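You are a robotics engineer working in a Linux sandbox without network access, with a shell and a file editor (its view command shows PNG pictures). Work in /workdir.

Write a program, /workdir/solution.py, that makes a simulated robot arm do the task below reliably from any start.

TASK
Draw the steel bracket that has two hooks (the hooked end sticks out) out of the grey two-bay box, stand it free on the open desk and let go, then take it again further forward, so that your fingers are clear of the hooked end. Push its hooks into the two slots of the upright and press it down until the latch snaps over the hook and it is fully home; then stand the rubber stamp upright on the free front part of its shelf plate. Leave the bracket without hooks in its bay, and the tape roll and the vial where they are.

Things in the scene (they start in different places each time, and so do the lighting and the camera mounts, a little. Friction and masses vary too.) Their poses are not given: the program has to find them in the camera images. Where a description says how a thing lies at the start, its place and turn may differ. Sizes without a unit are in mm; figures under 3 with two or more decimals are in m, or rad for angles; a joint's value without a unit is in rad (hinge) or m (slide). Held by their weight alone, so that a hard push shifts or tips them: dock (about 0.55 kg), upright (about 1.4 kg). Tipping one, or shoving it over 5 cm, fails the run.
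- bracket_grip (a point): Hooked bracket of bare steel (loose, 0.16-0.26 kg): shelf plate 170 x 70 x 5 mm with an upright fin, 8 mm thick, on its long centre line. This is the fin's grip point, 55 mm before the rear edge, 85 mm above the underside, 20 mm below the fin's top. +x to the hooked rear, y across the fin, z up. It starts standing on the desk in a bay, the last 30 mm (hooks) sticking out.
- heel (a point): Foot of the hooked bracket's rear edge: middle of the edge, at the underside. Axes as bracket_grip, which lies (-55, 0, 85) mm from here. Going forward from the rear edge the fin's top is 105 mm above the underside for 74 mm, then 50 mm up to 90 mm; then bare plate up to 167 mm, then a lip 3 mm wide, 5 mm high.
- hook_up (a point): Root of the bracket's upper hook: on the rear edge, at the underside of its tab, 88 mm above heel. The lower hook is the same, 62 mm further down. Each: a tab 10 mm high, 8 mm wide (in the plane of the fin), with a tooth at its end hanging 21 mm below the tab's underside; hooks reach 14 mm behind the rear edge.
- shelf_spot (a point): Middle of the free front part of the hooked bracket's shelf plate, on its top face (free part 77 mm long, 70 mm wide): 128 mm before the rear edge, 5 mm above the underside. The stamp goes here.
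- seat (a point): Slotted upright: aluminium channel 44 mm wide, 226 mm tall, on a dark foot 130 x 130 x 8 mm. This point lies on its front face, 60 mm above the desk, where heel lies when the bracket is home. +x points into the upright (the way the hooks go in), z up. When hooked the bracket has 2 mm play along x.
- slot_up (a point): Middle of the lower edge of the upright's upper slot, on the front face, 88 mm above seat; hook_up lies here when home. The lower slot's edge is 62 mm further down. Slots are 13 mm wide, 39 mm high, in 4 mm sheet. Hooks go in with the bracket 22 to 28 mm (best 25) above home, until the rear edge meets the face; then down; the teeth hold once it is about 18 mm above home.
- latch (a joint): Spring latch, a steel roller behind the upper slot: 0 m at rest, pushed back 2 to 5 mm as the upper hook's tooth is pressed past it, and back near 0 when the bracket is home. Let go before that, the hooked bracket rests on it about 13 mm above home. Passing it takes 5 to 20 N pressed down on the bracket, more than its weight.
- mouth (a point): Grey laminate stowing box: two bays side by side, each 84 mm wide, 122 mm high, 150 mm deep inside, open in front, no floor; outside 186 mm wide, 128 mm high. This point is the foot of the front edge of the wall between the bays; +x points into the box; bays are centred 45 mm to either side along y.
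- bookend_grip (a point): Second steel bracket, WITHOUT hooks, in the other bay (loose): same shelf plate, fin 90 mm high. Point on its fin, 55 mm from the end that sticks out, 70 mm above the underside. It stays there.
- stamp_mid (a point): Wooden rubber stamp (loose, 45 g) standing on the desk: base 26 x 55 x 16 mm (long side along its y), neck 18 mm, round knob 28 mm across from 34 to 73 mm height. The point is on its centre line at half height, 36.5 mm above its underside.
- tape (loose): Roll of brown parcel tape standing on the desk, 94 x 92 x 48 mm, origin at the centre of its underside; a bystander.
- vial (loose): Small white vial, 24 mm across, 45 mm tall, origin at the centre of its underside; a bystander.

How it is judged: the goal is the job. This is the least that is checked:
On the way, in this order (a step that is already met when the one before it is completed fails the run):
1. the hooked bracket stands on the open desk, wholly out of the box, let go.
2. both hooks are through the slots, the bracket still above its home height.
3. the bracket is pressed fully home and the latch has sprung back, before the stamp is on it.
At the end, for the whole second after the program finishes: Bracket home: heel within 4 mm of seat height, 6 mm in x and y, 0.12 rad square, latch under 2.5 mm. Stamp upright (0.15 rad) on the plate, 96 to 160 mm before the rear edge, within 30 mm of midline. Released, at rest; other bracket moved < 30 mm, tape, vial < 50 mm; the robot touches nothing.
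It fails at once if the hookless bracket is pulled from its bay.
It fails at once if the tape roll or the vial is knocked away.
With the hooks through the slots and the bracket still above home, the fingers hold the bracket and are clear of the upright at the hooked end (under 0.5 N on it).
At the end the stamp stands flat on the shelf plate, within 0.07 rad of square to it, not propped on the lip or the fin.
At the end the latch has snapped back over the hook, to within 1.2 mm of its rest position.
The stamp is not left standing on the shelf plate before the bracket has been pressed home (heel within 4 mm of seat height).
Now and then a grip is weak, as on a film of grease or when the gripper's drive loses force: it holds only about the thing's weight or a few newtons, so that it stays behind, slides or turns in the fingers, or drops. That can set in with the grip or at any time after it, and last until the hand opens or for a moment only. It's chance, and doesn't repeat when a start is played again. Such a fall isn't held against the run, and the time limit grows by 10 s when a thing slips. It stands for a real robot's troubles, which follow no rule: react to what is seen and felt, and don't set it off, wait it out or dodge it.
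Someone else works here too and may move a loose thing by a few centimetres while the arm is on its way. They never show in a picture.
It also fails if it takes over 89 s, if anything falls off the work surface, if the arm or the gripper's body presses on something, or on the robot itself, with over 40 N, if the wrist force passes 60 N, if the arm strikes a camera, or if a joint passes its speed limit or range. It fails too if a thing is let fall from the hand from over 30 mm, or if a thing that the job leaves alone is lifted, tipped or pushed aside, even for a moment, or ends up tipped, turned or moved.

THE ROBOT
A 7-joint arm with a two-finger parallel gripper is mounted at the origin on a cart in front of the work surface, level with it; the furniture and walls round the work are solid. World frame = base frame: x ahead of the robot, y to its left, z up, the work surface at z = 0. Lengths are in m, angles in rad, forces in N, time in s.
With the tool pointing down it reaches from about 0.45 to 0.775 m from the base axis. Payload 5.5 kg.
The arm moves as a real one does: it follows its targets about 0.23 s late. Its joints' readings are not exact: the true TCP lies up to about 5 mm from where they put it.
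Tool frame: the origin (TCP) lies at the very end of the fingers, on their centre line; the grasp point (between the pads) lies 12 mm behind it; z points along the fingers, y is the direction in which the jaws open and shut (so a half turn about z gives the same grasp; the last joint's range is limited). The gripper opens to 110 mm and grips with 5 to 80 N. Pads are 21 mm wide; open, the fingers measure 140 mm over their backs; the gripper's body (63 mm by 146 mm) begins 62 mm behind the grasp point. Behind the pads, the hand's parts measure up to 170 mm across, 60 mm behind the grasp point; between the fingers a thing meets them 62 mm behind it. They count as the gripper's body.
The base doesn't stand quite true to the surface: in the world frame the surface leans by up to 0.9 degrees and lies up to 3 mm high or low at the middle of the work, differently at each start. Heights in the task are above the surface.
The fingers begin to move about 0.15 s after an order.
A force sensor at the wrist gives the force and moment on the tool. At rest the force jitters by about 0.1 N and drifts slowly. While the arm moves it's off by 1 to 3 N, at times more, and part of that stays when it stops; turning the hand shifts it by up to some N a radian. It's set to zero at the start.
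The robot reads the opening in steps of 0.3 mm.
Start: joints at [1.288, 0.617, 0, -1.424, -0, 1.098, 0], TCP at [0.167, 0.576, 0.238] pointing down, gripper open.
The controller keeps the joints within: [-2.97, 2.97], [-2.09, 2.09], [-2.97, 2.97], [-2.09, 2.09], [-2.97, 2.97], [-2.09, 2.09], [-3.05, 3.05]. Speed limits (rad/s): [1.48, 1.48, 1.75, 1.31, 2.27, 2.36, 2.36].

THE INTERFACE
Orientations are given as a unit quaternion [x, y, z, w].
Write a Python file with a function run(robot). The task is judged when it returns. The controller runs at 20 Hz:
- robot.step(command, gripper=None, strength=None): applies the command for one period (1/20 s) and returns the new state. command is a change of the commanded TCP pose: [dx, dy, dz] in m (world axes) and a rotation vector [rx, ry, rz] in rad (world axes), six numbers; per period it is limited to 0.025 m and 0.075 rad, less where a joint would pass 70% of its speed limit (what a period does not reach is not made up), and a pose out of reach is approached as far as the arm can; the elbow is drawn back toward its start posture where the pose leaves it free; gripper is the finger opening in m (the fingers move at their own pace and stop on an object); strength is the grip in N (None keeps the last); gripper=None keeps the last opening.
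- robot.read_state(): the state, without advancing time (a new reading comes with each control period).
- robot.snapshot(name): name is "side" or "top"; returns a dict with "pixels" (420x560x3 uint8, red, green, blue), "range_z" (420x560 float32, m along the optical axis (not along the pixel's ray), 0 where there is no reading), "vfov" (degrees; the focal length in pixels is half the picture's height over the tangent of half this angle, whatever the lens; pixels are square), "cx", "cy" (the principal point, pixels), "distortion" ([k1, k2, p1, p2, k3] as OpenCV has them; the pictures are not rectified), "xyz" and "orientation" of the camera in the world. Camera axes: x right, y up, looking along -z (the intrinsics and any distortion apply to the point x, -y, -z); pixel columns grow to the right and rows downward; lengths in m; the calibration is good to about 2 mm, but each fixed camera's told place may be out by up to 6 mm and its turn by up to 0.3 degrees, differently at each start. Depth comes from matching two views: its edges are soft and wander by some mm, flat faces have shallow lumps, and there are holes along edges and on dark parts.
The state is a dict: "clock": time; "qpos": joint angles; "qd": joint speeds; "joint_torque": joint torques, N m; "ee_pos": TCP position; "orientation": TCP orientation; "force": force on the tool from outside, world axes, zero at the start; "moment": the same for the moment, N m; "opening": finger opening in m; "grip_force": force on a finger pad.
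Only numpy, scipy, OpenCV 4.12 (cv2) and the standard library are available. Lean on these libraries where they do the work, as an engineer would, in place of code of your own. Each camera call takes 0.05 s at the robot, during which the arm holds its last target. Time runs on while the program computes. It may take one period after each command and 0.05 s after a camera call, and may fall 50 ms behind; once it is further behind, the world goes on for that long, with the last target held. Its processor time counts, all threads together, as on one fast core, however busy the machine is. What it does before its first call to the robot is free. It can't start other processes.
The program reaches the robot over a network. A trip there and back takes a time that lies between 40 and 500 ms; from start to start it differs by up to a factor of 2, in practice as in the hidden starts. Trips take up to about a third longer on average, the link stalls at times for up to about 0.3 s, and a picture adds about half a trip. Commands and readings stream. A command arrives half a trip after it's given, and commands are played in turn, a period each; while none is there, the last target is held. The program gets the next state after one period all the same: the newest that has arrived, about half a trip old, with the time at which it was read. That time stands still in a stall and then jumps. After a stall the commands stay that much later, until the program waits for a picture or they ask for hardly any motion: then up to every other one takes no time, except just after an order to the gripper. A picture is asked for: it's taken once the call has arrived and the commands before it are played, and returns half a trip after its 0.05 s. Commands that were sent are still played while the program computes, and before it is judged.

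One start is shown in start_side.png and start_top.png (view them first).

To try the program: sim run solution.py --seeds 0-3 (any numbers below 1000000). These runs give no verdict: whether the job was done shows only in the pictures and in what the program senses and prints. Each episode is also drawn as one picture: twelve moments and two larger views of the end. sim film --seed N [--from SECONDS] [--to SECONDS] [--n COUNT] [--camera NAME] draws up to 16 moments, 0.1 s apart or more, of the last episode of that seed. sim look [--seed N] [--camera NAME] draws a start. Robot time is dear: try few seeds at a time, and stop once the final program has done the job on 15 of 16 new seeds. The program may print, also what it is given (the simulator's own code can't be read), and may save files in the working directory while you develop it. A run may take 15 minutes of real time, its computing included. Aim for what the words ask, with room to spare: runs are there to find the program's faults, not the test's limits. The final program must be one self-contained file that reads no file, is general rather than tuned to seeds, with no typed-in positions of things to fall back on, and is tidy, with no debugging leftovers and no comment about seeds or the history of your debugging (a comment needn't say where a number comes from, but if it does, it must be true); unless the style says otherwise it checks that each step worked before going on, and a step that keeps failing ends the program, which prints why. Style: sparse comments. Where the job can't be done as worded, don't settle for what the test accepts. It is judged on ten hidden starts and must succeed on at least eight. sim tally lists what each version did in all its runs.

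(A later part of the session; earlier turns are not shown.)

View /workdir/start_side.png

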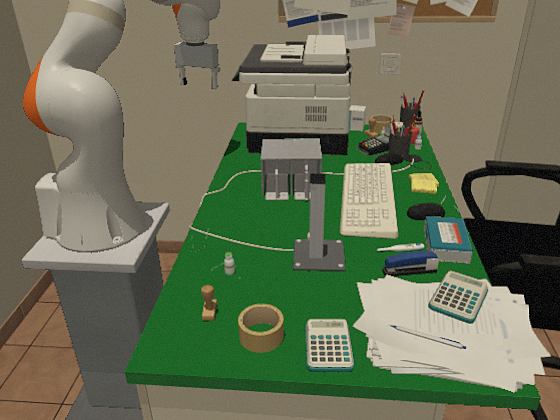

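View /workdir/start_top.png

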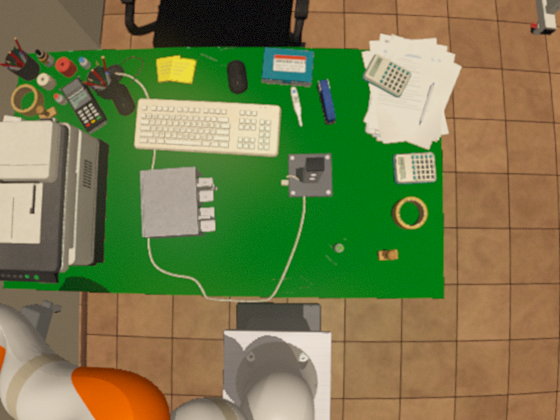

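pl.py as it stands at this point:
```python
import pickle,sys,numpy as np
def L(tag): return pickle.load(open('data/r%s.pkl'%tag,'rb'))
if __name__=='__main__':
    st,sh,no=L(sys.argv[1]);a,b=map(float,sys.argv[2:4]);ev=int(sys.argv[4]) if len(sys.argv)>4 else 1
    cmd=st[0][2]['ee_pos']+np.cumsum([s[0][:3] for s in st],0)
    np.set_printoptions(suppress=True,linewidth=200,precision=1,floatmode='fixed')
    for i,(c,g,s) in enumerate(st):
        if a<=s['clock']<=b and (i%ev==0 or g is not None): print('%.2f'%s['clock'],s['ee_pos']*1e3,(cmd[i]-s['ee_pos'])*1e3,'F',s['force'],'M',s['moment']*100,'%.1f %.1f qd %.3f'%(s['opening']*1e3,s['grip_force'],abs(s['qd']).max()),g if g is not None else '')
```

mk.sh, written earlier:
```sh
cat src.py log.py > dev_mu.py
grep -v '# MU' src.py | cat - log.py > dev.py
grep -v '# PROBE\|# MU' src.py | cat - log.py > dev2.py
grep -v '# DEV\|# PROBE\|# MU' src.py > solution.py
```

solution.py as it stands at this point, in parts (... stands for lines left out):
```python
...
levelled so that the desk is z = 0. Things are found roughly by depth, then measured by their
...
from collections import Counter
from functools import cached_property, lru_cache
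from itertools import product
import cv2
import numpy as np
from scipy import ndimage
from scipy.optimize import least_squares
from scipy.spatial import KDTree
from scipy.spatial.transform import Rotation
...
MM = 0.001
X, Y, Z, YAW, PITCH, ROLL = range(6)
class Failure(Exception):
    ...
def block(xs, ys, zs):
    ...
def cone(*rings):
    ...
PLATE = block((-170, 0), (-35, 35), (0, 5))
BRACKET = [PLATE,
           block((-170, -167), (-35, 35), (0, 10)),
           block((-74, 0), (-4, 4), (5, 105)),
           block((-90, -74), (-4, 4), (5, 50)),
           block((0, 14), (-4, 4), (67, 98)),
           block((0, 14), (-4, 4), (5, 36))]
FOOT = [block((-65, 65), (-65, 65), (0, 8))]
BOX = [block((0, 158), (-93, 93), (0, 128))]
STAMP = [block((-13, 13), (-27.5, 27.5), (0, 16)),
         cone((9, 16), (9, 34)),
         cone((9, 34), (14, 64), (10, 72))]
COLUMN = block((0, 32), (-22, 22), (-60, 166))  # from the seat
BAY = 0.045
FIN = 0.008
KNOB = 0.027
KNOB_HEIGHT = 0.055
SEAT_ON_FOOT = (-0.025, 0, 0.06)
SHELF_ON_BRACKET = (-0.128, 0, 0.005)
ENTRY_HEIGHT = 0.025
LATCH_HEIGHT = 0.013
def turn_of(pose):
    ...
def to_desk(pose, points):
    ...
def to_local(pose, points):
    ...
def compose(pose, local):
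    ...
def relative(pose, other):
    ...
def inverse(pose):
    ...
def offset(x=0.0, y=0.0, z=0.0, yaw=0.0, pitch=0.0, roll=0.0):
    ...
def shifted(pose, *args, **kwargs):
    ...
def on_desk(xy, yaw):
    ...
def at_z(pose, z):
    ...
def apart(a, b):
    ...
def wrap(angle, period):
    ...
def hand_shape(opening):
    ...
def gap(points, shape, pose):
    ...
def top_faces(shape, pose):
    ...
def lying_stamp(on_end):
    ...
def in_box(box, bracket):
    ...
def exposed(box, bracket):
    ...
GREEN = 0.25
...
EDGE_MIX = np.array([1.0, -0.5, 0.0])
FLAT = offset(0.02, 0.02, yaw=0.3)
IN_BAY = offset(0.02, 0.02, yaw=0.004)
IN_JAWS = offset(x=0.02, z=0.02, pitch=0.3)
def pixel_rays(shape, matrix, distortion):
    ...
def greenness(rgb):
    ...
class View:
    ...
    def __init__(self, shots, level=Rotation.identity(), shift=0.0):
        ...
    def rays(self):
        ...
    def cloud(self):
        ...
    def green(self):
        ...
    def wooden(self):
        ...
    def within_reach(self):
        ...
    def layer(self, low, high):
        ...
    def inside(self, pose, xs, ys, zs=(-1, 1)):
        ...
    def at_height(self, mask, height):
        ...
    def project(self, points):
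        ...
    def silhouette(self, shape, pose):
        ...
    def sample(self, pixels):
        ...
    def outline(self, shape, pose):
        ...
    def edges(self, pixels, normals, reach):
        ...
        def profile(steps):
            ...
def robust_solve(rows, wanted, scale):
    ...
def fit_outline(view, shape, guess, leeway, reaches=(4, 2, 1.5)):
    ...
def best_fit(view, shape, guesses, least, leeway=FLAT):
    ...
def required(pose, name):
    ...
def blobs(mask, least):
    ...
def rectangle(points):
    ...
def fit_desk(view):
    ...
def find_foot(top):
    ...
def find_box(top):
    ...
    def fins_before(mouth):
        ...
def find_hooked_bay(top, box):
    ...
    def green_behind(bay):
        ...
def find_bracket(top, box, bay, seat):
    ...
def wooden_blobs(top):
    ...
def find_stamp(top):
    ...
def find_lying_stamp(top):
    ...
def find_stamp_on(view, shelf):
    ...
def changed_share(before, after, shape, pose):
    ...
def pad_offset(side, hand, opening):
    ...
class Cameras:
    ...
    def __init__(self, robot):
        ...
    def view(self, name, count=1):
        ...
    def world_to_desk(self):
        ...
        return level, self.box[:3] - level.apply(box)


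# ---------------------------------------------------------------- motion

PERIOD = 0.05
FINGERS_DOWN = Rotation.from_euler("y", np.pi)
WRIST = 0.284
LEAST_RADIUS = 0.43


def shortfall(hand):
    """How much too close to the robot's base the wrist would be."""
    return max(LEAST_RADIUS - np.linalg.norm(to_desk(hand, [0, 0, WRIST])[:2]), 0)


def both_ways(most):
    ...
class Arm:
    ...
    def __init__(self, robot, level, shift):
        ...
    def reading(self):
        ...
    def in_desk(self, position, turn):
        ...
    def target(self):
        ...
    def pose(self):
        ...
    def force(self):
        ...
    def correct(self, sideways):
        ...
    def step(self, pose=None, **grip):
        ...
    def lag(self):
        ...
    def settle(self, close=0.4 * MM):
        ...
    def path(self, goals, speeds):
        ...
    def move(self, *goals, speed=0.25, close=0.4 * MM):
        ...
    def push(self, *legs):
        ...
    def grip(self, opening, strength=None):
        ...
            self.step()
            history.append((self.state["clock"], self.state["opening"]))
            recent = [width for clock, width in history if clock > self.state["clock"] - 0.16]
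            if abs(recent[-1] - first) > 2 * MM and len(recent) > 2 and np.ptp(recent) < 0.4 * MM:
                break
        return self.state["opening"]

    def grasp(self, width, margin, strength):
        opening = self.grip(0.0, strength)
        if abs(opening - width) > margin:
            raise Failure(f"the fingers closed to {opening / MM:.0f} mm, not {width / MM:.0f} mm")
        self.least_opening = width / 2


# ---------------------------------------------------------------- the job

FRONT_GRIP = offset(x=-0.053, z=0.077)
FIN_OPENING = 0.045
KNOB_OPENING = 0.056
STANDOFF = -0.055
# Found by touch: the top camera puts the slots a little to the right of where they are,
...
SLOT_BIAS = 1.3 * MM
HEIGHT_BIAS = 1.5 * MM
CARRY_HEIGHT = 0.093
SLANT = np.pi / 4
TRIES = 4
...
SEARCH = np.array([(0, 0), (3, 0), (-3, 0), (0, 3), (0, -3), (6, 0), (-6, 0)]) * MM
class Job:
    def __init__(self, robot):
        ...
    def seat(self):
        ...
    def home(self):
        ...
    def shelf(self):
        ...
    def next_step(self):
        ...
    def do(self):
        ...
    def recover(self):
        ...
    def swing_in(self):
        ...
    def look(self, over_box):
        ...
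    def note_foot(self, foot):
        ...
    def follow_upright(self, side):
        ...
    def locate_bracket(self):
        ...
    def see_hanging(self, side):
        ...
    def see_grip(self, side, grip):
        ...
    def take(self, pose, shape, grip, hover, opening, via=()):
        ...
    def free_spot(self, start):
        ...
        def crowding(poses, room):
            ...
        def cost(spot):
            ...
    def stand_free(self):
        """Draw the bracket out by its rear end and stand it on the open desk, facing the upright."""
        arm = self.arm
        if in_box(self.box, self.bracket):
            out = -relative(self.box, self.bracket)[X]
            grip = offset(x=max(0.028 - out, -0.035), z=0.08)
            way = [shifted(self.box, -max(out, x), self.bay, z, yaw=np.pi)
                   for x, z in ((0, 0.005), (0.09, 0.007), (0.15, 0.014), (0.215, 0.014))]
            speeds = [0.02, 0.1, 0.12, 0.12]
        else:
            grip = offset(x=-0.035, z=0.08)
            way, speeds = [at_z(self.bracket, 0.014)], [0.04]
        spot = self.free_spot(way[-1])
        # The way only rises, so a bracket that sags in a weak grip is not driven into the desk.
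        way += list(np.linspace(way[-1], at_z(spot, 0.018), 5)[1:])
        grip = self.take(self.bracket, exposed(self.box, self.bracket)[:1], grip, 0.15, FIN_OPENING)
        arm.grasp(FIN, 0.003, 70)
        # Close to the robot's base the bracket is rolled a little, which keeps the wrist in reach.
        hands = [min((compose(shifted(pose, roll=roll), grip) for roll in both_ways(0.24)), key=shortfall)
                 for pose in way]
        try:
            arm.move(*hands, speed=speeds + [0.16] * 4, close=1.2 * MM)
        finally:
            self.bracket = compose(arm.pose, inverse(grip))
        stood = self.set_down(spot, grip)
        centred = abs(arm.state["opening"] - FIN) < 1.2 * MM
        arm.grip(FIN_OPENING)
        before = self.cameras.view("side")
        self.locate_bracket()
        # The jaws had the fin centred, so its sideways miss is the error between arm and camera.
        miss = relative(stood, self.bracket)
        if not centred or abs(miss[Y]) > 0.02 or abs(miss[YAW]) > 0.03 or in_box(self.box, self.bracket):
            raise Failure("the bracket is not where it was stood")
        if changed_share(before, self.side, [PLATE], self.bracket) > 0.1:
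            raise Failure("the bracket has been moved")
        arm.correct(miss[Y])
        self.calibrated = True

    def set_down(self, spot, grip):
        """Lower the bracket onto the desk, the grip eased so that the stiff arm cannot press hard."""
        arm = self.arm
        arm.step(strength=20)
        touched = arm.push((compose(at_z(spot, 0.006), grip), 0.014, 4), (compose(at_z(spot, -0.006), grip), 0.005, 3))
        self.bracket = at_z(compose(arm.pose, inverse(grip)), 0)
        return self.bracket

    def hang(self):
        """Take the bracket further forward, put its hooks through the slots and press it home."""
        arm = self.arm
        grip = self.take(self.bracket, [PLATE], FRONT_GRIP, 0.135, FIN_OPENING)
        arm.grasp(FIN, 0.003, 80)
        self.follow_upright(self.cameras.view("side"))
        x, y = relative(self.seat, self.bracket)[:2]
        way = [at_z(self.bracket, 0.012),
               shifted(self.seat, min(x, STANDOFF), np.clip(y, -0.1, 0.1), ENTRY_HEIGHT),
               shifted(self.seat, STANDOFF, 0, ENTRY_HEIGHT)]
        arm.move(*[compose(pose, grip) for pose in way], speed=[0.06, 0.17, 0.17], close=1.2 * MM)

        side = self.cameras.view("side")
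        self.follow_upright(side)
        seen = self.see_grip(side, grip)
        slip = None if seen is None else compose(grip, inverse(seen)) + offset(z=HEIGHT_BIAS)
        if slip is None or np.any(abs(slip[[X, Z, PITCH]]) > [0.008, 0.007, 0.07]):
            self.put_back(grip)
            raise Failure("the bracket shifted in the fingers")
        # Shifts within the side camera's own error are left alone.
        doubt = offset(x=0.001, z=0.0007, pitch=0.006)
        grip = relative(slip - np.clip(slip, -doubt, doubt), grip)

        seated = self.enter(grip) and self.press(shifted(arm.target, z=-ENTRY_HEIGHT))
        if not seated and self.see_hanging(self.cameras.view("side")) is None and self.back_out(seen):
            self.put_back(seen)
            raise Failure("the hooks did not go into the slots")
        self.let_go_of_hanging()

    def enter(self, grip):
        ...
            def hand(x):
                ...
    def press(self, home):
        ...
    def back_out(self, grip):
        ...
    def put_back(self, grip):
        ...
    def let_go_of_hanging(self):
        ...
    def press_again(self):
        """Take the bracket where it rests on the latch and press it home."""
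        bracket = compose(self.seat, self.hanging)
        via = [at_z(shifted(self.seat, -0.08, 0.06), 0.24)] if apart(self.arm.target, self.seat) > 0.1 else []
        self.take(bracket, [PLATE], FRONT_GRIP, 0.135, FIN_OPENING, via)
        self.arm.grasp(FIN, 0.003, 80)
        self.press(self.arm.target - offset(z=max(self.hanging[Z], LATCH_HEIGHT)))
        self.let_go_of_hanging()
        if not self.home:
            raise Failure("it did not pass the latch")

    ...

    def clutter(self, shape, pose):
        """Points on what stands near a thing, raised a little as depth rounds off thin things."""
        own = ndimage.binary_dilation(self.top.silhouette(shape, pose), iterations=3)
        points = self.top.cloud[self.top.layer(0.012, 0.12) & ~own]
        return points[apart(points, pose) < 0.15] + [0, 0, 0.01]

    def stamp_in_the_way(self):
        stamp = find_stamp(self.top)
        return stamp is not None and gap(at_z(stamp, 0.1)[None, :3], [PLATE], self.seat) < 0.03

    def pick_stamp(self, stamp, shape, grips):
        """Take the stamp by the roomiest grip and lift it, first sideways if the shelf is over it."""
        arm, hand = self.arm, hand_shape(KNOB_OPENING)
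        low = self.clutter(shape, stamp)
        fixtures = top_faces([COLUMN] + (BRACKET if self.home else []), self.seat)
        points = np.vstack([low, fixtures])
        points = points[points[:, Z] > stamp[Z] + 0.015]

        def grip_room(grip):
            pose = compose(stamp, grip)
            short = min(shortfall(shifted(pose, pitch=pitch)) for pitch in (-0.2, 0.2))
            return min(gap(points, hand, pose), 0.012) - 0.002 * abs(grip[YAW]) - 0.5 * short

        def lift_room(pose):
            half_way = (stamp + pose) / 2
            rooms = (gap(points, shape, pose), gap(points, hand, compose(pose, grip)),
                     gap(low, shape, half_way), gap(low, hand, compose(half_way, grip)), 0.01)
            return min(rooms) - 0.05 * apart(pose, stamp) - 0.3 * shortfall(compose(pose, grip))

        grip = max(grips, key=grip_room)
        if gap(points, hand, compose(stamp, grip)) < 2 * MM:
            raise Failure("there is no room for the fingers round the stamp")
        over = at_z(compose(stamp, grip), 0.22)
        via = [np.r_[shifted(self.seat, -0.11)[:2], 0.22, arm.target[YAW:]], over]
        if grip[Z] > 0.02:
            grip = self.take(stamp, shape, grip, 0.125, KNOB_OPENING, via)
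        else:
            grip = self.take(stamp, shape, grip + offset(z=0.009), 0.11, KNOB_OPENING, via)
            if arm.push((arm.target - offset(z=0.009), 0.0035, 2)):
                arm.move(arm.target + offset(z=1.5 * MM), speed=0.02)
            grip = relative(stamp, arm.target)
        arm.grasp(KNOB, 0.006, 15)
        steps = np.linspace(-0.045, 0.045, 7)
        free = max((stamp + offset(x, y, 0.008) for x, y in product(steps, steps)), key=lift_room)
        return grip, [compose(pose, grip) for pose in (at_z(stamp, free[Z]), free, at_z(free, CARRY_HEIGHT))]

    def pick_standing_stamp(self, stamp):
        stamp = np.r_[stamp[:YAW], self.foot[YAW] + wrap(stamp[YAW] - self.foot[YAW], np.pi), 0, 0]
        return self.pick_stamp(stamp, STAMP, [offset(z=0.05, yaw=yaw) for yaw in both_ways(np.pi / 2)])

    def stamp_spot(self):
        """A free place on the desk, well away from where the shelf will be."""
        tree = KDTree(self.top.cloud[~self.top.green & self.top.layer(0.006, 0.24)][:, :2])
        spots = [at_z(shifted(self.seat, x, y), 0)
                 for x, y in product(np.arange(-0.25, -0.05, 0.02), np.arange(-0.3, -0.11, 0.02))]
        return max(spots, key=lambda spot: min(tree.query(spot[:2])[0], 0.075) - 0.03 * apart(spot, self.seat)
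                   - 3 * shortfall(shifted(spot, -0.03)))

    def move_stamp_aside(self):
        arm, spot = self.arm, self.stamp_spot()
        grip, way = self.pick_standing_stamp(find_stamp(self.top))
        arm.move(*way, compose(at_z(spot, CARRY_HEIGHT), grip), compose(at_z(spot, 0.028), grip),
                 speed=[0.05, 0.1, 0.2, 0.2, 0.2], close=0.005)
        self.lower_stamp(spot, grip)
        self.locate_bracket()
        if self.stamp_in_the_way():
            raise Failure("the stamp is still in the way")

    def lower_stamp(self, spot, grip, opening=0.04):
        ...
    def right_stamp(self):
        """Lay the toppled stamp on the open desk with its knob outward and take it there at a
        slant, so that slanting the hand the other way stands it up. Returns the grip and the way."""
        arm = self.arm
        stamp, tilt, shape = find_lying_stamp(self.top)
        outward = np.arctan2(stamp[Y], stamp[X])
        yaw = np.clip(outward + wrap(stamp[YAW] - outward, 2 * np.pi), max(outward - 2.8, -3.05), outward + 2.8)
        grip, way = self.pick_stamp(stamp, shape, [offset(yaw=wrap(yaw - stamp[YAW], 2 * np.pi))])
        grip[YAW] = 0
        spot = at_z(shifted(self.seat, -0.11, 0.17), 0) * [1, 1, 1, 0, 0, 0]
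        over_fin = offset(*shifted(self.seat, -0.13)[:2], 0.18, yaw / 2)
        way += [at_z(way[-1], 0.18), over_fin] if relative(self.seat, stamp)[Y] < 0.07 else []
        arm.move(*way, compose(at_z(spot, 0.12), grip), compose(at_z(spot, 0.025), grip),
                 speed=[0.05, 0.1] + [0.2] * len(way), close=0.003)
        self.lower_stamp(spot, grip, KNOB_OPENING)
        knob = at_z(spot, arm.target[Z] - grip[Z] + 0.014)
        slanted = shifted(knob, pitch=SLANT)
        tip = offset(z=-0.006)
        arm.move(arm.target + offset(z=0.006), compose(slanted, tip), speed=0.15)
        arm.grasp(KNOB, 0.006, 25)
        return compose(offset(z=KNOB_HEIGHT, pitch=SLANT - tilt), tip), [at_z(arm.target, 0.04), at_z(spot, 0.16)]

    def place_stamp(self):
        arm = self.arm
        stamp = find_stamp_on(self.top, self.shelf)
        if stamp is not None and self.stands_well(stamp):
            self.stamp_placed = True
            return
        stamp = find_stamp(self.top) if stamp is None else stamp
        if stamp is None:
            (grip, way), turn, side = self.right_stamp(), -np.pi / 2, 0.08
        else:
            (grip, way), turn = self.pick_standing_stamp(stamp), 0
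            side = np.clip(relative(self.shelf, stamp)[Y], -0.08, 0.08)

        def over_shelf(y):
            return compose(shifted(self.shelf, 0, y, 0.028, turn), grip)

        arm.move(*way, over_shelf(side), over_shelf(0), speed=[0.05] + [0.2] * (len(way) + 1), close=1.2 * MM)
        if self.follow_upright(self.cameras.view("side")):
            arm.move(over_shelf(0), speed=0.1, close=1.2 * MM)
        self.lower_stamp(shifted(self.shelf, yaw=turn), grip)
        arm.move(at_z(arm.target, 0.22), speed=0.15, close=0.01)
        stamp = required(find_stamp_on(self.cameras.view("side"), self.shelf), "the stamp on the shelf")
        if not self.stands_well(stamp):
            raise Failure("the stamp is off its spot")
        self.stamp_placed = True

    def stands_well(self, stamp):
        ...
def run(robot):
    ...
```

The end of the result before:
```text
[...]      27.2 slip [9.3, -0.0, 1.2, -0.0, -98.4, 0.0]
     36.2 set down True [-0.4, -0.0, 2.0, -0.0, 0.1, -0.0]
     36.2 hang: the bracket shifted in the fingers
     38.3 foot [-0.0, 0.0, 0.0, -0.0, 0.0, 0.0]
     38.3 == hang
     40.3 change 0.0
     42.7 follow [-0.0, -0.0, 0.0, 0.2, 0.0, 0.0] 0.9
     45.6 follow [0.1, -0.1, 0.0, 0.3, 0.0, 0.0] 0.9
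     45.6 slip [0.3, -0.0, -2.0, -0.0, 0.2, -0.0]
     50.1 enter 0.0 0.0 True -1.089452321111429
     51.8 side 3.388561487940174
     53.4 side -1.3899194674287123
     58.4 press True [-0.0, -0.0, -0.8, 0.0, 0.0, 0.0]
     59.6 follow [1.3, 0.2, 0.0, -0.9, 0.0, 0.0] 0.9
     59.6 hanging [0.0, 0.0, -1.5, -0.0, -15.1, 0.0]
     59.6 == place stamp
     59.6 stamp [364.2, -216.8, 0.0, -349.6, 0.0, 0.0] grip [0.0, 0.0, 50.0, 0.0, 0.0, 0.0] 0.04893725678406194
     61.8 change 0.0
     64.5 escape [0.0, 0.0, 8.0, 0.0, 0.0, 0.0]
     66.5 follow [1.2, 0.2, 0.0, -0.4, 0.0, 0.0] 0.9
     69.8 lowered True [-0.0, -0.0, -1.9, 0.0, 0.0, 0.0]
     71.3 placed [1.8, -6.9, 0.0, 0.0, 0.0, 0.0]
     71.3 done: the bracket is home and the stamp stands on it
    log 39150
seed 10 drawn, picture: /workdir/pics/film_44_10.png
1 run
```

```bash
cd /workdir; python3 pl.py 39150 13.5 17.5 4 | cut -c1-120;echo; python3 pl.py 39150 24.4 27.3 3 | cut -c1-120
```

View /workdir/pics/film_43_25.png

```text
13.51 [543.7  11.7  87.1] [ 0.0  0.0 -2.0] F [ 0.6  0.4 -0.5] M [-3.1  3.8  0.3] 7.9 20.0 qd 0.041 
13.71 [543.8  11.7  86.1] [-0.0  0.0 -2.0] F [0.8 0.3 1.0] M [-6.2 20.8  1.8] 7.9 20.0 qd 0.038 
13.91 [543.8  11.7  85.1] [-0.0  0.0 -2.0] F [1.1 0.3 1.3] M [-5.8 21.0  1.4] 7.9 20.0 qd 0.035 
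14.11 [543.8  11.7  84.1] [ 0.0 -0.0  1.0] F [0.8 0.8 4.0] M [ 2.0 21.2 -1.8] 7.9 20.0 qd 0.033 
14.31 [543.7  11.7  84.4] [0.1 0.0 0.7] F [-0.0  0.6  0.0] M [-8.4 21.8  2.3] 7.9 20.0 qd 0.032 
14.51 [543.7  11.7  84.9] [0.0 0.0 0.2] F [ 0.1  0.5 -1.4] M [-4.4 -0.8  0.4] 7.9 8.0 qd 0.029 
14.71 [543.7  11.7  85.0] [0.0 0.0 0.1] F [ 0.2  0.4 -1.7] M [-3.5 -4.3 -0.1] 7.9 8.0 qd 0.027 
14.91 [543.7  11.7  85.1] [ 0.0  0.0 -0.1] F [ 0.4  0.5 -1.8] M [-3.2 -6.7  0.9] 7.9 8.0 qd 0.025 
15.11 [543.7  11.7  85.0] [ 0.0  0.0 -0.7] F [ 0.3  0.5 -1.6] M [-3.2 -6.7  1.0] 7.9 8.0 qd 0.023 
15.31 [543.7  11.7  84.8] [ 0.0  0.0 -1.1] F [ 0.2  0.6 -1.1] M [-3.9 -0.6 -0.5] 7.9 8.0 qd 0.021 
15.51 [543.7  11.7  84.3] [ 0.0  0.0 -1.2] F [ 0.6  0.6 -0.4] M [-5.5  6.5  1.4] 7.9 8.0 qd 0.020 
15.71 [543.9  11.8  83.9] [-0.2 -0.1 -1.4] F [-0.0  1.8  7.1] M [12.7 12.1 -2.9] 7.9 8.0 qd 0.019 
15.91 [544.1  11.9  83.6] [-0.4 -0.1 -1.6] F [-0.8  1.4 15.6] M [17.1 28.9 -2.3] 8.2 8.0 qd 0.019 
16.11 [544.1  11.9  83.0] [-0.4 -0.1 -1.6] F [-0.4  1.4 15.2] M [17.6 21.4 -1.3] 8.2 8.0 qd 0.017 
16.31 [544.1  11.9  82.4] [-0.4 -0.1 -1.3] F [-0.3  1.8 15.3] M [17.5 13.8 -0.9] 8.2 8.0 qd 0.016 
16.51 [544.2  11.9  81.8] [-0.5 -0.1 -0.7] F [ 0.3  1.8 15.2] M [16.5  6.7 -1.6] 8.2 8.0 qd 0.013 
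16.71 [544.2  11.9  81.6] [-0.5 -0.1 -0.5] F [ 0.3  1.8 16.1] M [16.8  7.0 -2.0] 8.2 8.0 qd 0.013 
16.91 [544.2  11.9  81.6] [-0.5 -0.1 -0.5] F [ 0.1  1.6 16.9] M [15.9 11.5 -1.4] 8.2 8.0 qd 0.013 
17.11 [544.2  11.9  81.6] [-0.5 -0.1 -0.5] F [ 0.2  1.7 16.5] M [15.6  8.8 -2.3] 8.2 8.0 qd 0.012 
17.31 [544.2  11.9  81.6] [-0.5 -0.1 -0.5] F [ 0.2  1.6 16.6] M [15.9  9.4 -2.6] 8.2 8.0 qd 0.011 0.045

24.40 [499.8  17.9  80.2] [ 0.0  0.0 -0.1] F [0.4 0.1 0.1] M [-1.4  0.0 -0.6] 45.1 0.0 qd 0.002 
24.55 [499.8  17.9  80.1] [ 0.0  0.0 -0.0] F [ 0.5  0.2 -0.1] M [-1.6  0.8 -0.2] 22.0 0.0 qd 0.001 
24.70 [499.9  17.8  80.2] [-0.1  0.1 -0.1] F [-0.4 -0.6  6.6] M [-50.8  21.9   0.6] 7.6 79.9 qd 0.001 
24.98 [499.9  17.9  80.2] [-0.1  0.1  0.5] F [ 0.6 -0.4  2.3] M [-31.6  -1.8   1.9] 7.9 23.1 qd 0.002 
25.13 [499.8  17.9  80.3] [ 0.0 -0.3  6.0] F [ 0.4  0.4 -2.0] M [-1.7 -0.1  0.1] 7.9 23.1 qd 0.009 
25.27 [499.8  17.8  82.3] [-0.9 -8.4 14.9] F [ 0.5  0.3 -2.5] M [-0.2  0.8 -0.8] 7.9 23.1 qd 0.055 
25.43 [499.5  14.9  89.3] [ -3.2 -25.0  21.9] F [ 0.8  1.6 -2.0] M [ 6.0 -0.4  0.1] 7.9 23.1 qd 0.127 
25.58 [498.1   3.6 100.3] [ -4.7 -34.6  25.3] F [ 0.7  1.3 -2.3] M [ 4.3 -0.8 -1.2] 7.9 23.1 qd 0.202 
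25.73 [496.0 -14.2 113.5] [ -5.3 -37.7  26.4] F [-0.5  0.1 -1.5] M [ 0.0  0.5 -0.2] 7.9 23.1 qd 0.252 
25.88 [493.4 -34.2 127.6] [ -5.5 -38.6  26.5] F [ 1.2 -0.0 -1.6] M [-1.6  0.6  0.1] 7.9 23.1 qd 0.270 
26.03 [490.7 -54.9 141.7] [ -3.3 -40.5  21.2] F [ 0.2  1.7 -1.3] M [-1.2  1.1  0.9] 7.9 23.1 qd 0.279 
26.18 [488.8 -76.3 154.1] [  1.4 -44.1   9.6] F [-0.2  0.5 -0.5] M [ 0.8  3.1 -0.5] 7.9 23.1 qd 0.296 
26.27 [488.7 -88.9 158.5] [  4.7 -56.8   4.8] F [-0.9  0.4 -0.9] M [ 0.1  3.6 -0.7] 7.9 23.1 qd 0.307 
26.48 [ 491.1 -122.1  162.7] [  5.5 -48.6   0.3] F [ 0.3 -2.0 -1.7] M [-15.6  -1.2  -0.3] 7.9 23.1 qd 0.216 
26.63 [ 492.7 -137.3  163.2] [  6.1 -50.3  -0.3] F [ 0.7  1.5 -1.8] M [ 4.9  2.0 -0.2] 7.9 23.1 qd 0.218 
26.78 [ 495.3 -157.6  163.1] [  3.8 -32.5  -0.3] F [-0.0  0.1 -1.2] M [-2.3  0.5  0.4] 7.9 23.1 qd 0.251 
26.93 [ 497.6 -176.4  162.9] [  1.5 -13.6  -0.1] F [ 0.1 -1.1 -2.0] M [-10.6  -1.0   0.3] 7.9 23.1 qd 0.163 
27.08 [ 498.6 -185.9  162.8] [ 0.5 -4.2  0.0] F [ 0.7 -0.6 -1.8] M [-6.5 -0.5 -0.5] 7.9 23.1 qd 0.061 
27.23 [ 498.9 -188.9  162.7] [ 0.2 -1.2  0.0] F [ 0.6  0.4 -1.7] M [-2.6  0.3  0.1] 7.9 23.1 qd 0.022
```

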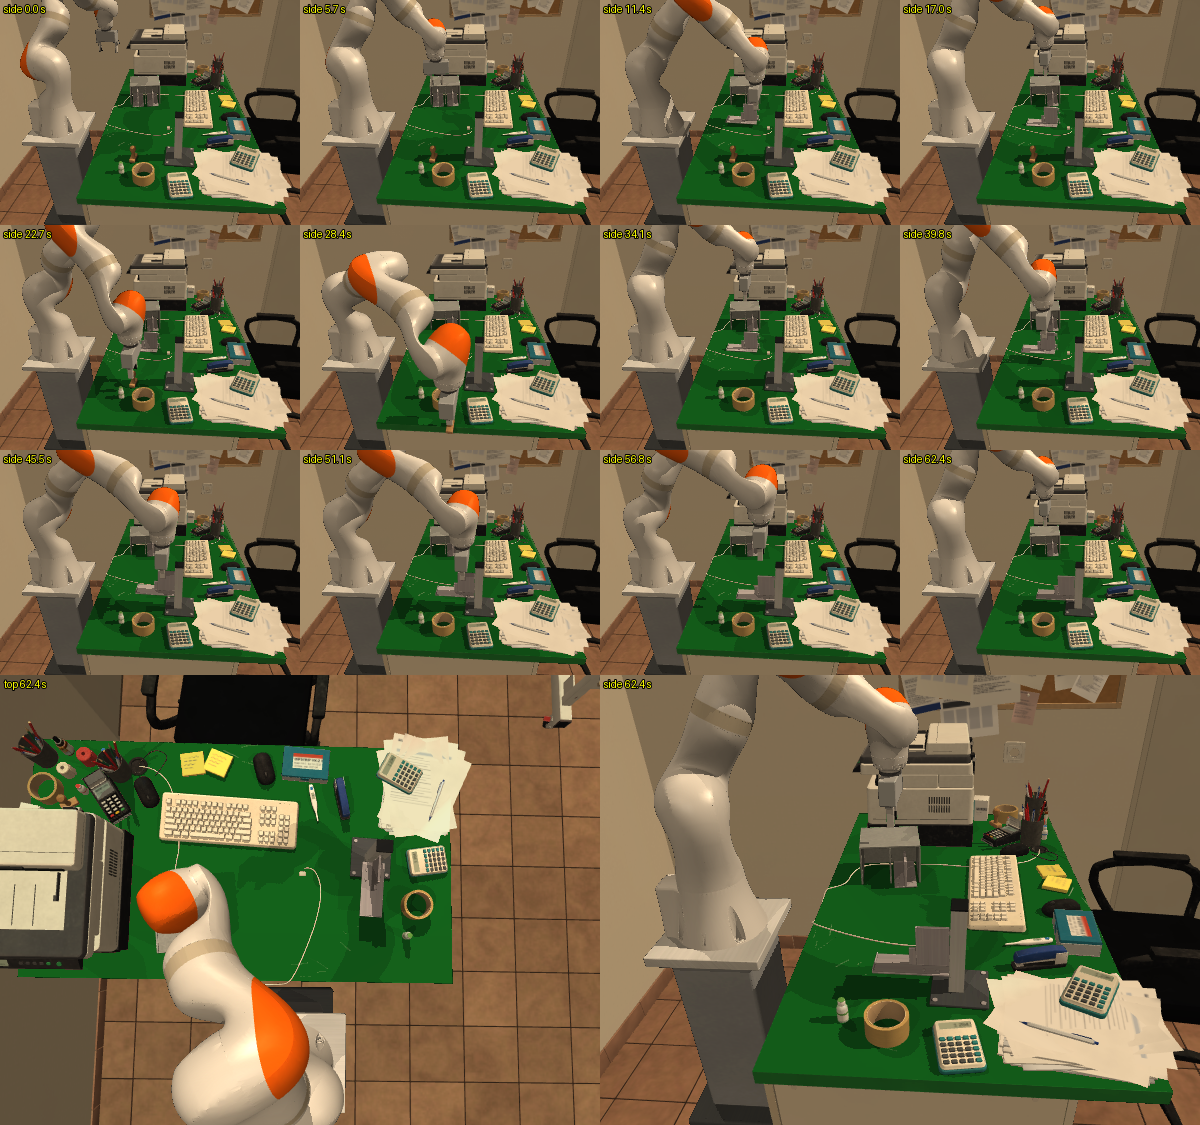

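```bash
cd /workdir; python3 - <<'E'
s=open('src.py').read()
def rep(a,b):
    global s
    assert s.count(a)==1,(s.count(a),a)
    s=s.replace(a,b)
def between(a,b,new):
    global s
    i=s.index(a);j=s.index(b,i); s=s[:i]+new+s[j:]
between("        if True:  # MU","        self.bracket = at_z(compose(arm.pose","")
between("    def stamp_spot","        print(\"aside\"",'''    def stamp_spot(self, stamp):
        """The nearest place with bare desk all round it, well away from where the shelf will be."""
        bare = ndimage.binary_closing(self.top.green, np.ones((2, 2))) | self.top.inside(stamp, (-0.03, 0.03), (-0.05, 0.05))
        tree = KDTree(self.top.at_height(~bare & ndimage.binary_dilation(bare), 0)[:, :2])
        spots = [at_z(shifted(self.seat, x, y), 0)
                 for x, y in product(np.arange(-0.3, -0.05, 0.015), np.arange(-0.25, 0.1, 0.015))]
        spots = [spot for spot in spots if greenness(self.top.sample(self.top.project(spot[None, :3])[None])) > GREEN
                 and self.from_shelf(spot) > 0.05 and not shortfall(spot)]
        spot = max(spots, key=lambda spot: min(tree.query(spot[:2])[0], 0.06) - 0.05 * apart(spot, stamp), default=None)
        if spot is None or tree.query(spot[:2])[0] < 0.035:
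            raise Failure("there is no free place for the stamp")
        return spot

    def move_stamp_aside(self):
        arm, stamp = self.arm, find_stamp(self.top)
        spot = self.stamp_spot(stamp)
        grip, way = self.pick_standing_stamp(stamp)
''')
between("    def stamp_in_the_way","    def pick_stamp",'''    def from_shelf(self, pose):
        return gap(at_z(pose, 0.1)[None, :3], [PLATE], self.seat)

    def stamp_in_the_way(self):
        stamp = find_stamp(self.top)
        return stamp is not None and self.from_shelf(stamp) < 0.024

''')
between("    def grasp(self","# ---------------------------------------------------------------- the job",'''    def grasp(self, width, margin, strength, lift):
        """Close on a thing and raise it a little; put it back if the grip is felt to be weak."""
        opening = self.grip(0.0, strength)
        if abs(opening - width) > margin:
            raise Failure(f"the fingers closed to {opening / MM:.0f} mm, not {width / MM:.0f} mm")
        self.least_opening = width / 2
        if not lift:
            return
        start = self.target
        self.move(start + offset(z=lift), speed=0.03, close=1.5 * MM)
        if self.state["grip_force"] < 0.6 * strength:
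            self.step(strength=EASY_GRIP)
            self.push((start, 0.012, 2))
            raise Failure("the grip is weak")


''')
rep("WRIST = 0.284\n","WRIST = 0.284\nEASY_GRIP = 14\n")
rep("arm.step(strength=20)","arm.step(strength=EASY_GRIP)")
rep("arm.grasp(FIN, 0.003, 70)","arm.grasp(FIN, 0.003, 70, lift=0.005)")
rep('''        arm.grasp(FIN, 0.003, 80)
        self.follow''','''        arm.grasp(FIN, 0.003, 80, lift=0.008)
        self.follow''')
rep("self.arm.grasp(FIN, 0.003, 80)","self.arm.grasp(FIN, 0.003, 80, lift=0)")
rep("arm.grasp(KNOB, 0.006, 15)","arm.grasp(KNOB, 0.006, 15, lift=0.006)")
rep("arm.grasp(KNOB, 0.006, 25)","arm.grasp(KNOB, 0.006, 25, lift=0.006)")
rep("(at_z(stamp, free[Z]), free, at_z(free, CARRY_HEIGHT))","(free, at_z(free, CARRY_HEIGHT))")
rep("speed=[0.05, 0.1, 0.2, 0.2, 0.2], close=0.005","speed=[0.08, 0.2, 0.2, 0.2], close=0.005")
rep("speed=[0.05, 0.1] + [0.2] * len(way), close=0.003","speed=[0.08] + [0.2] * (len(way) + 1), close=0.003")
rep("speed=[0.05] + [0.2] * (len(way) + 1), close=1.2","speed=[0.08] + [0.2] * (len(way) + 1), close=1.2")
rep('''        way = [at_z(self.bracket, 0.012),
               shifted(self.seat, min(x''','''        way = [at_z(self.bracket, 0.015),
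               shifted(self.seat, min(x''')
open('src.py','w').write(s)
E
cat > inj.py <<'E'
_step0=_Rec.step
def _step(s,c,gripper=None,strength=None):
    st=s.last
    if not hasattr(s,'inj'): s.inj=None
    if s.inj is None and st and COND(st): s.inj=0; _print('INJECT',st['clock'])
    if s.inj is not None and s.inj<20:
        s.inj+=1
        if s.inj==1: gripper=st['opening']+0.012
        if s.inj==HOLD: gripper=0.0
    return _step0(s,c,gripper,strength)
_Rec.step=_step
E
cat >> mk.sh <<'E'
(cat dev2.py; echo "HOLD=7; COND=lambda st: 0.02<st['opening']<0.03 and st['grip_force']>5 and st['ee_pos'][2]>0.125 and st['clock']>30"; cat inj.py) > dev_ds.py
(cat dev2.py; echo "HOLD=7; COND=lambda st: st['opening']<0.01 and st['grip_force']>75 and st['ee_pos'][2]>0.15 and st['ee_pos'][1]<-0.08"; cat inj.py) > dev_db.py
E
sh mk.sh; sim run dev_ds.py --seeds 1,4 | grep -v ' fit \|follow\|foot\|change'; sim run dev2.py --seeds 25,5 | grep -v ' fit \|follow\|foot\|change'
```

```text
seed 1: ran (67.77 s, 0.11 s of it while the program computed)
  peaks (forces smoothed over 0.04 s; joint_speed as a share of its limit): {'wrist_N': 28.3, 'joint_speed': 0.47}
  printed:
      0.6 seat [626.1, -114.7, 60.0, 177.1, 0.0, 0.0] box [483.4, 219.9, 0.0, 1532.3, 0.0, 0.0] bracket [527.2, 190.0, 0.0, -1610.0, 0.0, 0.0]
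      3.2 == stand free
      3.2 spot [541.7, 73.3, 0.0, 177.1, 0.0, 0.0]
      4.9    pads 6.0 29.1
     15.0 set down True [0.2, 0.0, 0.1, 0.0, -0.3, -0.0]
     16.9 miss [5.4, 6.8, -0.0, 5.5, 0.3, 0.0] 0.0
     16.9 == hang
     24.1 slip [0.4, -0.0, -0.7, 0.0, -7.0, -0.0]
     27.0 enter 0.0 0.0 True -13.536543000882327
     30.1 enter 0.003 0.0 True -13.18179001087467
     33.1 enter -0.003 0.0 True -15.262420703734401
     37.8 enter 0.0 0.003 True -0.882434922923334
     42.0 press True [-0.0, 0.0, 1.4, 0.0, 0.0, 0.0]
     43.2 hanging [0.8, -0.0, -1.0, -0.0, -27.5, -0.0]
     43.2 == place stamp
     43.2 stamp [542.5, -323.9, 0.0, 424.4, 0.0, 0.0] grip [0.0, 0.0, 50.0, 0.0, 0.0, 0.0] 0.03298121848089
     48.8 escape [0.0, 0.0, 8.0, 0.0, 0.0, 0.0]
    INJECT 49.6667
     50.3 place stamp: it slipped out of the fingers
     52.6 == place stamp
     52.6 stamp [516.2, -211.9, 0.0, -20.8, 0.0, 0.0] grip [0.0, 0.0, 50.0, -1142.4, 0.0, 0.0] 0.015200438779970175
     59.9 escape [0.0, -15.0, 8.0, 0.0, 0.0, 0.0]
     64.8 lowered True [-0.0, 0.0, -0.4, 0.0, 0.0, -0.0]
     66.3 placed [-1.2, -11.1, 0.0, 0.0, 0.0, 0.0]
     66.3 done: the bracket is home and the stamp stands on it
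    log 40511
seed 4: ran (50.85 s, 0.92 s of it while the program computed)
  peaks (forces smoothed over 0.04 s; joint_speed as a share of its limit): {'wrist_N': 22.16, 'joint_speed': 0.47}
  printed:
      0.7 seat [640.8, -153.8, 60.0, -169.9, 0.0, 0.0] box [524.7, 259.6, 0.0, 1434.7, 0.0, 0.0] bracket [565.1, 226.2, 0.0, -1708.2, 0.0, 0.0]
      3.3 == stand free
      3.3 spot [539.7, 25.9, 0.0, -169.9, 0.0, 0.0]
      5.3    pads 0.5 60.7
     15.4 set down True [0.1, 0.2, 0.3, 0.1, -0.3, 0.2]
     17.8 miss [-1.2, -0.6, 0.0, 3.9, 0.3, -0.2] 0.0009407337723424271
     17.8 == hang
     25.4 slip [0.1, 0.0, 0.2, 0.0, 1.7, 0.0]
     30.4 enter 0.0 0.0 True 0.4958855267156506
     35.0 press True [-0.0, -0.0, -0.4, -0.0, 0.0, 0.0]
     36.2 hanging [0.7, -0.0, -0.6, -0.0, -11.8, -0.0]
     36.2 == place stamp
     36.2 stamp [444.9, -300.6, 0.0, 142.2, 0.0, 0.0] grip [0.0, 0.0, 50.0, 0.0, 0.0, 0.0] 0.0370134631942473
     42.4 escape [0.0, 0.0, 8.0, 0.0, 0.0, 0.0]
    INJECT 43.2083
     43.9 place stamp: it slipped out of the fingers
     46.6 == place stamp
     46.6 lying [(np.float64(0.25), np.float64(2.3), 1.6), (np.float64(0.25), np.float64(2.3), 1.6), (np.float64(0.22), np.float64(-1.9), np.float64(1.8)), (np.float64(0.2), np.float64(-2.4), np.float64(1.8)), (np.float64(0.19), np.float64(-2.5), 1.6), (np.float64(0.18), np.float64(2.8), np.float64(1.8))]
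     46.6 place stamp: cannot see the stamp
     47.7 == place stamp
     47.7 lying [(np.float64(0.31), np.float64(-2.7), np.float64(1.8)), (np.float64(0.25), np.float64(2.3), 1.6), (np.float64(0.23), np.float64(2.4), 1.6), (np.float64(0.23), np.float64(1.8), 1.6), (np.float64(0.22), np.float64(-1.9), np.float64(1.8)), (np.float64(0.22), np.float64(-1.9), np.float64(1.8))]
     47.7 place stamp: cannot see the stamp
     48.8 == place stamp
     48.8 lying [(np.float64(0.27), np.float64(1.8), 1.6), (np.float64(0.25), np.float64(2.3), 1.6), (np.float64(0.25), np.float64(2.3), 1.6), (np.float64(0.22), np.float64(-1.9), np.float64(1.8)), (np.float64(0.2), np.float64(-2.4), np.float64(1.8)), (np.float64(0.17), np.float64(-1.8), np.float64(1.8))]
     48.8 place stamp: cannot see the stamp
     48.8 stopped: 'place stamp' failed 4 times
    log 40217
seed 1 drawn, picture: /workdir/pics/film_46_1.png
seed 4 drawn, picture: /workdir/pics/film_46_4.png
2 run
seed 25: ran (65.09 s, 0.58 s of it while the program computed)
  peaks (forces smoothed over 0.04 s; joint_speed as a share of its limit): {'wrist_N': 22.99, 'joint_speed': 0.53}
  printed:
      0.8 seat [618.7, -236.0, 60.0, -53.9, 0.0, 0.0] box [439.0, 255.8, 0.0, 1688.8, 0.0, 0.0] bracket [397.3, 222.2, 0.0, -1449.7, 0.0, 0.0]
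      3.2 == stand free
      3.2 spot [522.9, 29.6, 0.0, -53.9, 0.0, 0.0]
      4.9    pads 2.0 40.7
     14.7 set down True [0.1, 0.1, -0.1, 0.1, -0.3, 0.1]
     17.1 miss [4.6, 3.9, -0.0, 7.8, 0.3, -0.1] 0.0
     17.1 == move stamp aside
     17.1 stamp [436.1, -265.6, 0.0, -108.0, 0.0, 0.0] grip [0.0, 0.0, 50.0, 0.0, 0.0, 0.0] 0.03990533324474115
     24.6 escape [0.0, 0.0, 8.0, 0.0, 0.0, 0.0]
     24.6 aside [393.6, -233.9, 0.0, -54.3, 0.0, 0.0]
     29.0 lowered True [0.0, -0.0, 0.1, 0.0, 0.0, -0.0]
     32.4 == hang
     40.9 slip [0.2, 0.0, 0.7, -0.0, -0.6, 0.0]
     45.7 enter 0.0 0.0 True -0.4039101402897123
     50.3 press True [0.0, -0.0, -0.6, 0.0, 0.0, 0.0]
     51.5 hanging [0.4, -0.0, -0.2, 0.0, -20.7, 0.0]
     51.5 == place stamp
     51.5 stamp [393.8, -237.6, 0.0, 172.5, 0.0, 0.0] grip [0.0, 0.0, 50.0, 0.0, 0.0, 0.0] 0.03801405716985529
     57.2 escape [0.0, 0.0, 8.0, 0.0, 0.0, 0.0]
     62.1 lowered True [0.0, -0.0, -0.9, 0.0, 0.0, 0.0]
     63.6 placed [4.3, -9.4, -0.0, 0.0, 0.0, 0.0]
     63.6 done: the bracket is home and the stamp stands on it
    log 38602
seed 5: ran (49.83 s, 0.18 s of it while the program computed)
  peaks (forces smoothed over 0.04 s; joint_speed as a share of its limit): {'wrist_N': 21.98, 'joint_speed': 0.54}
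  printed:
      0.6 seat [613.8, -167.9, 60.0, -91.1, 0.0, 0.0] box [436.1, 287.2, 0.0, 1385.3, 0.0, 0.0] bracket [386.4, 267.6, 0.0, -1757.9, 0.0, 0.0]
      3.2 == stand free
      3.2 spot [540.5, 19.6, 0.0, -91.1, 0.0, 0.0]
      5.0    pads 5.0 35.2
     15.1 set down True [0.2, 0.0, 0.2, 0.0, -0.3, 0.0]
     17.7 miss [1.4, 4.1, -0.0, 6.1, 0.3, -0.0] 0.0
     17.7 == hang
     25.3 slip [-0.8, 0.0, -0.2, 0.0, 0.9, -0.0]
     29.9 enter 0.0 0.0 True -0.4654233936414791
     34.5 press True [-0.0, 0.0, -0.6, 0.0, 0.0, 0.0]
     35.7 hanging [-1.7, -0.0, -1.1, -0.0, -20.4, 0.0]
     35.7 == place stamp
     35.7 stamp [445.1, -215.1, 0.0, 257.1, 0.0, 0.0] grip [0.0, 0.0, 50.0, 714.0, 0.0, 0.0] 0.011757190252516649
     41.8 escape [0.0, -15.0, 8.0, 0.0, 0.0, 0.0]
     46.9 lowered True [-0.0, 0.0, -1.0, -0.0, 0.0, 0.0]
     48.4 placed [2.6, -8.9, -0.0, -0.0, 0.0, -0.0]
     48.4 done: the bracket is home and the stamp stands on it
    log 36455
seed 5 drawn, picture: /workdir/pics/film_48_5.png
seed 25 drawn, picture: /workdir/pics/film_48_25.png
2 run
```

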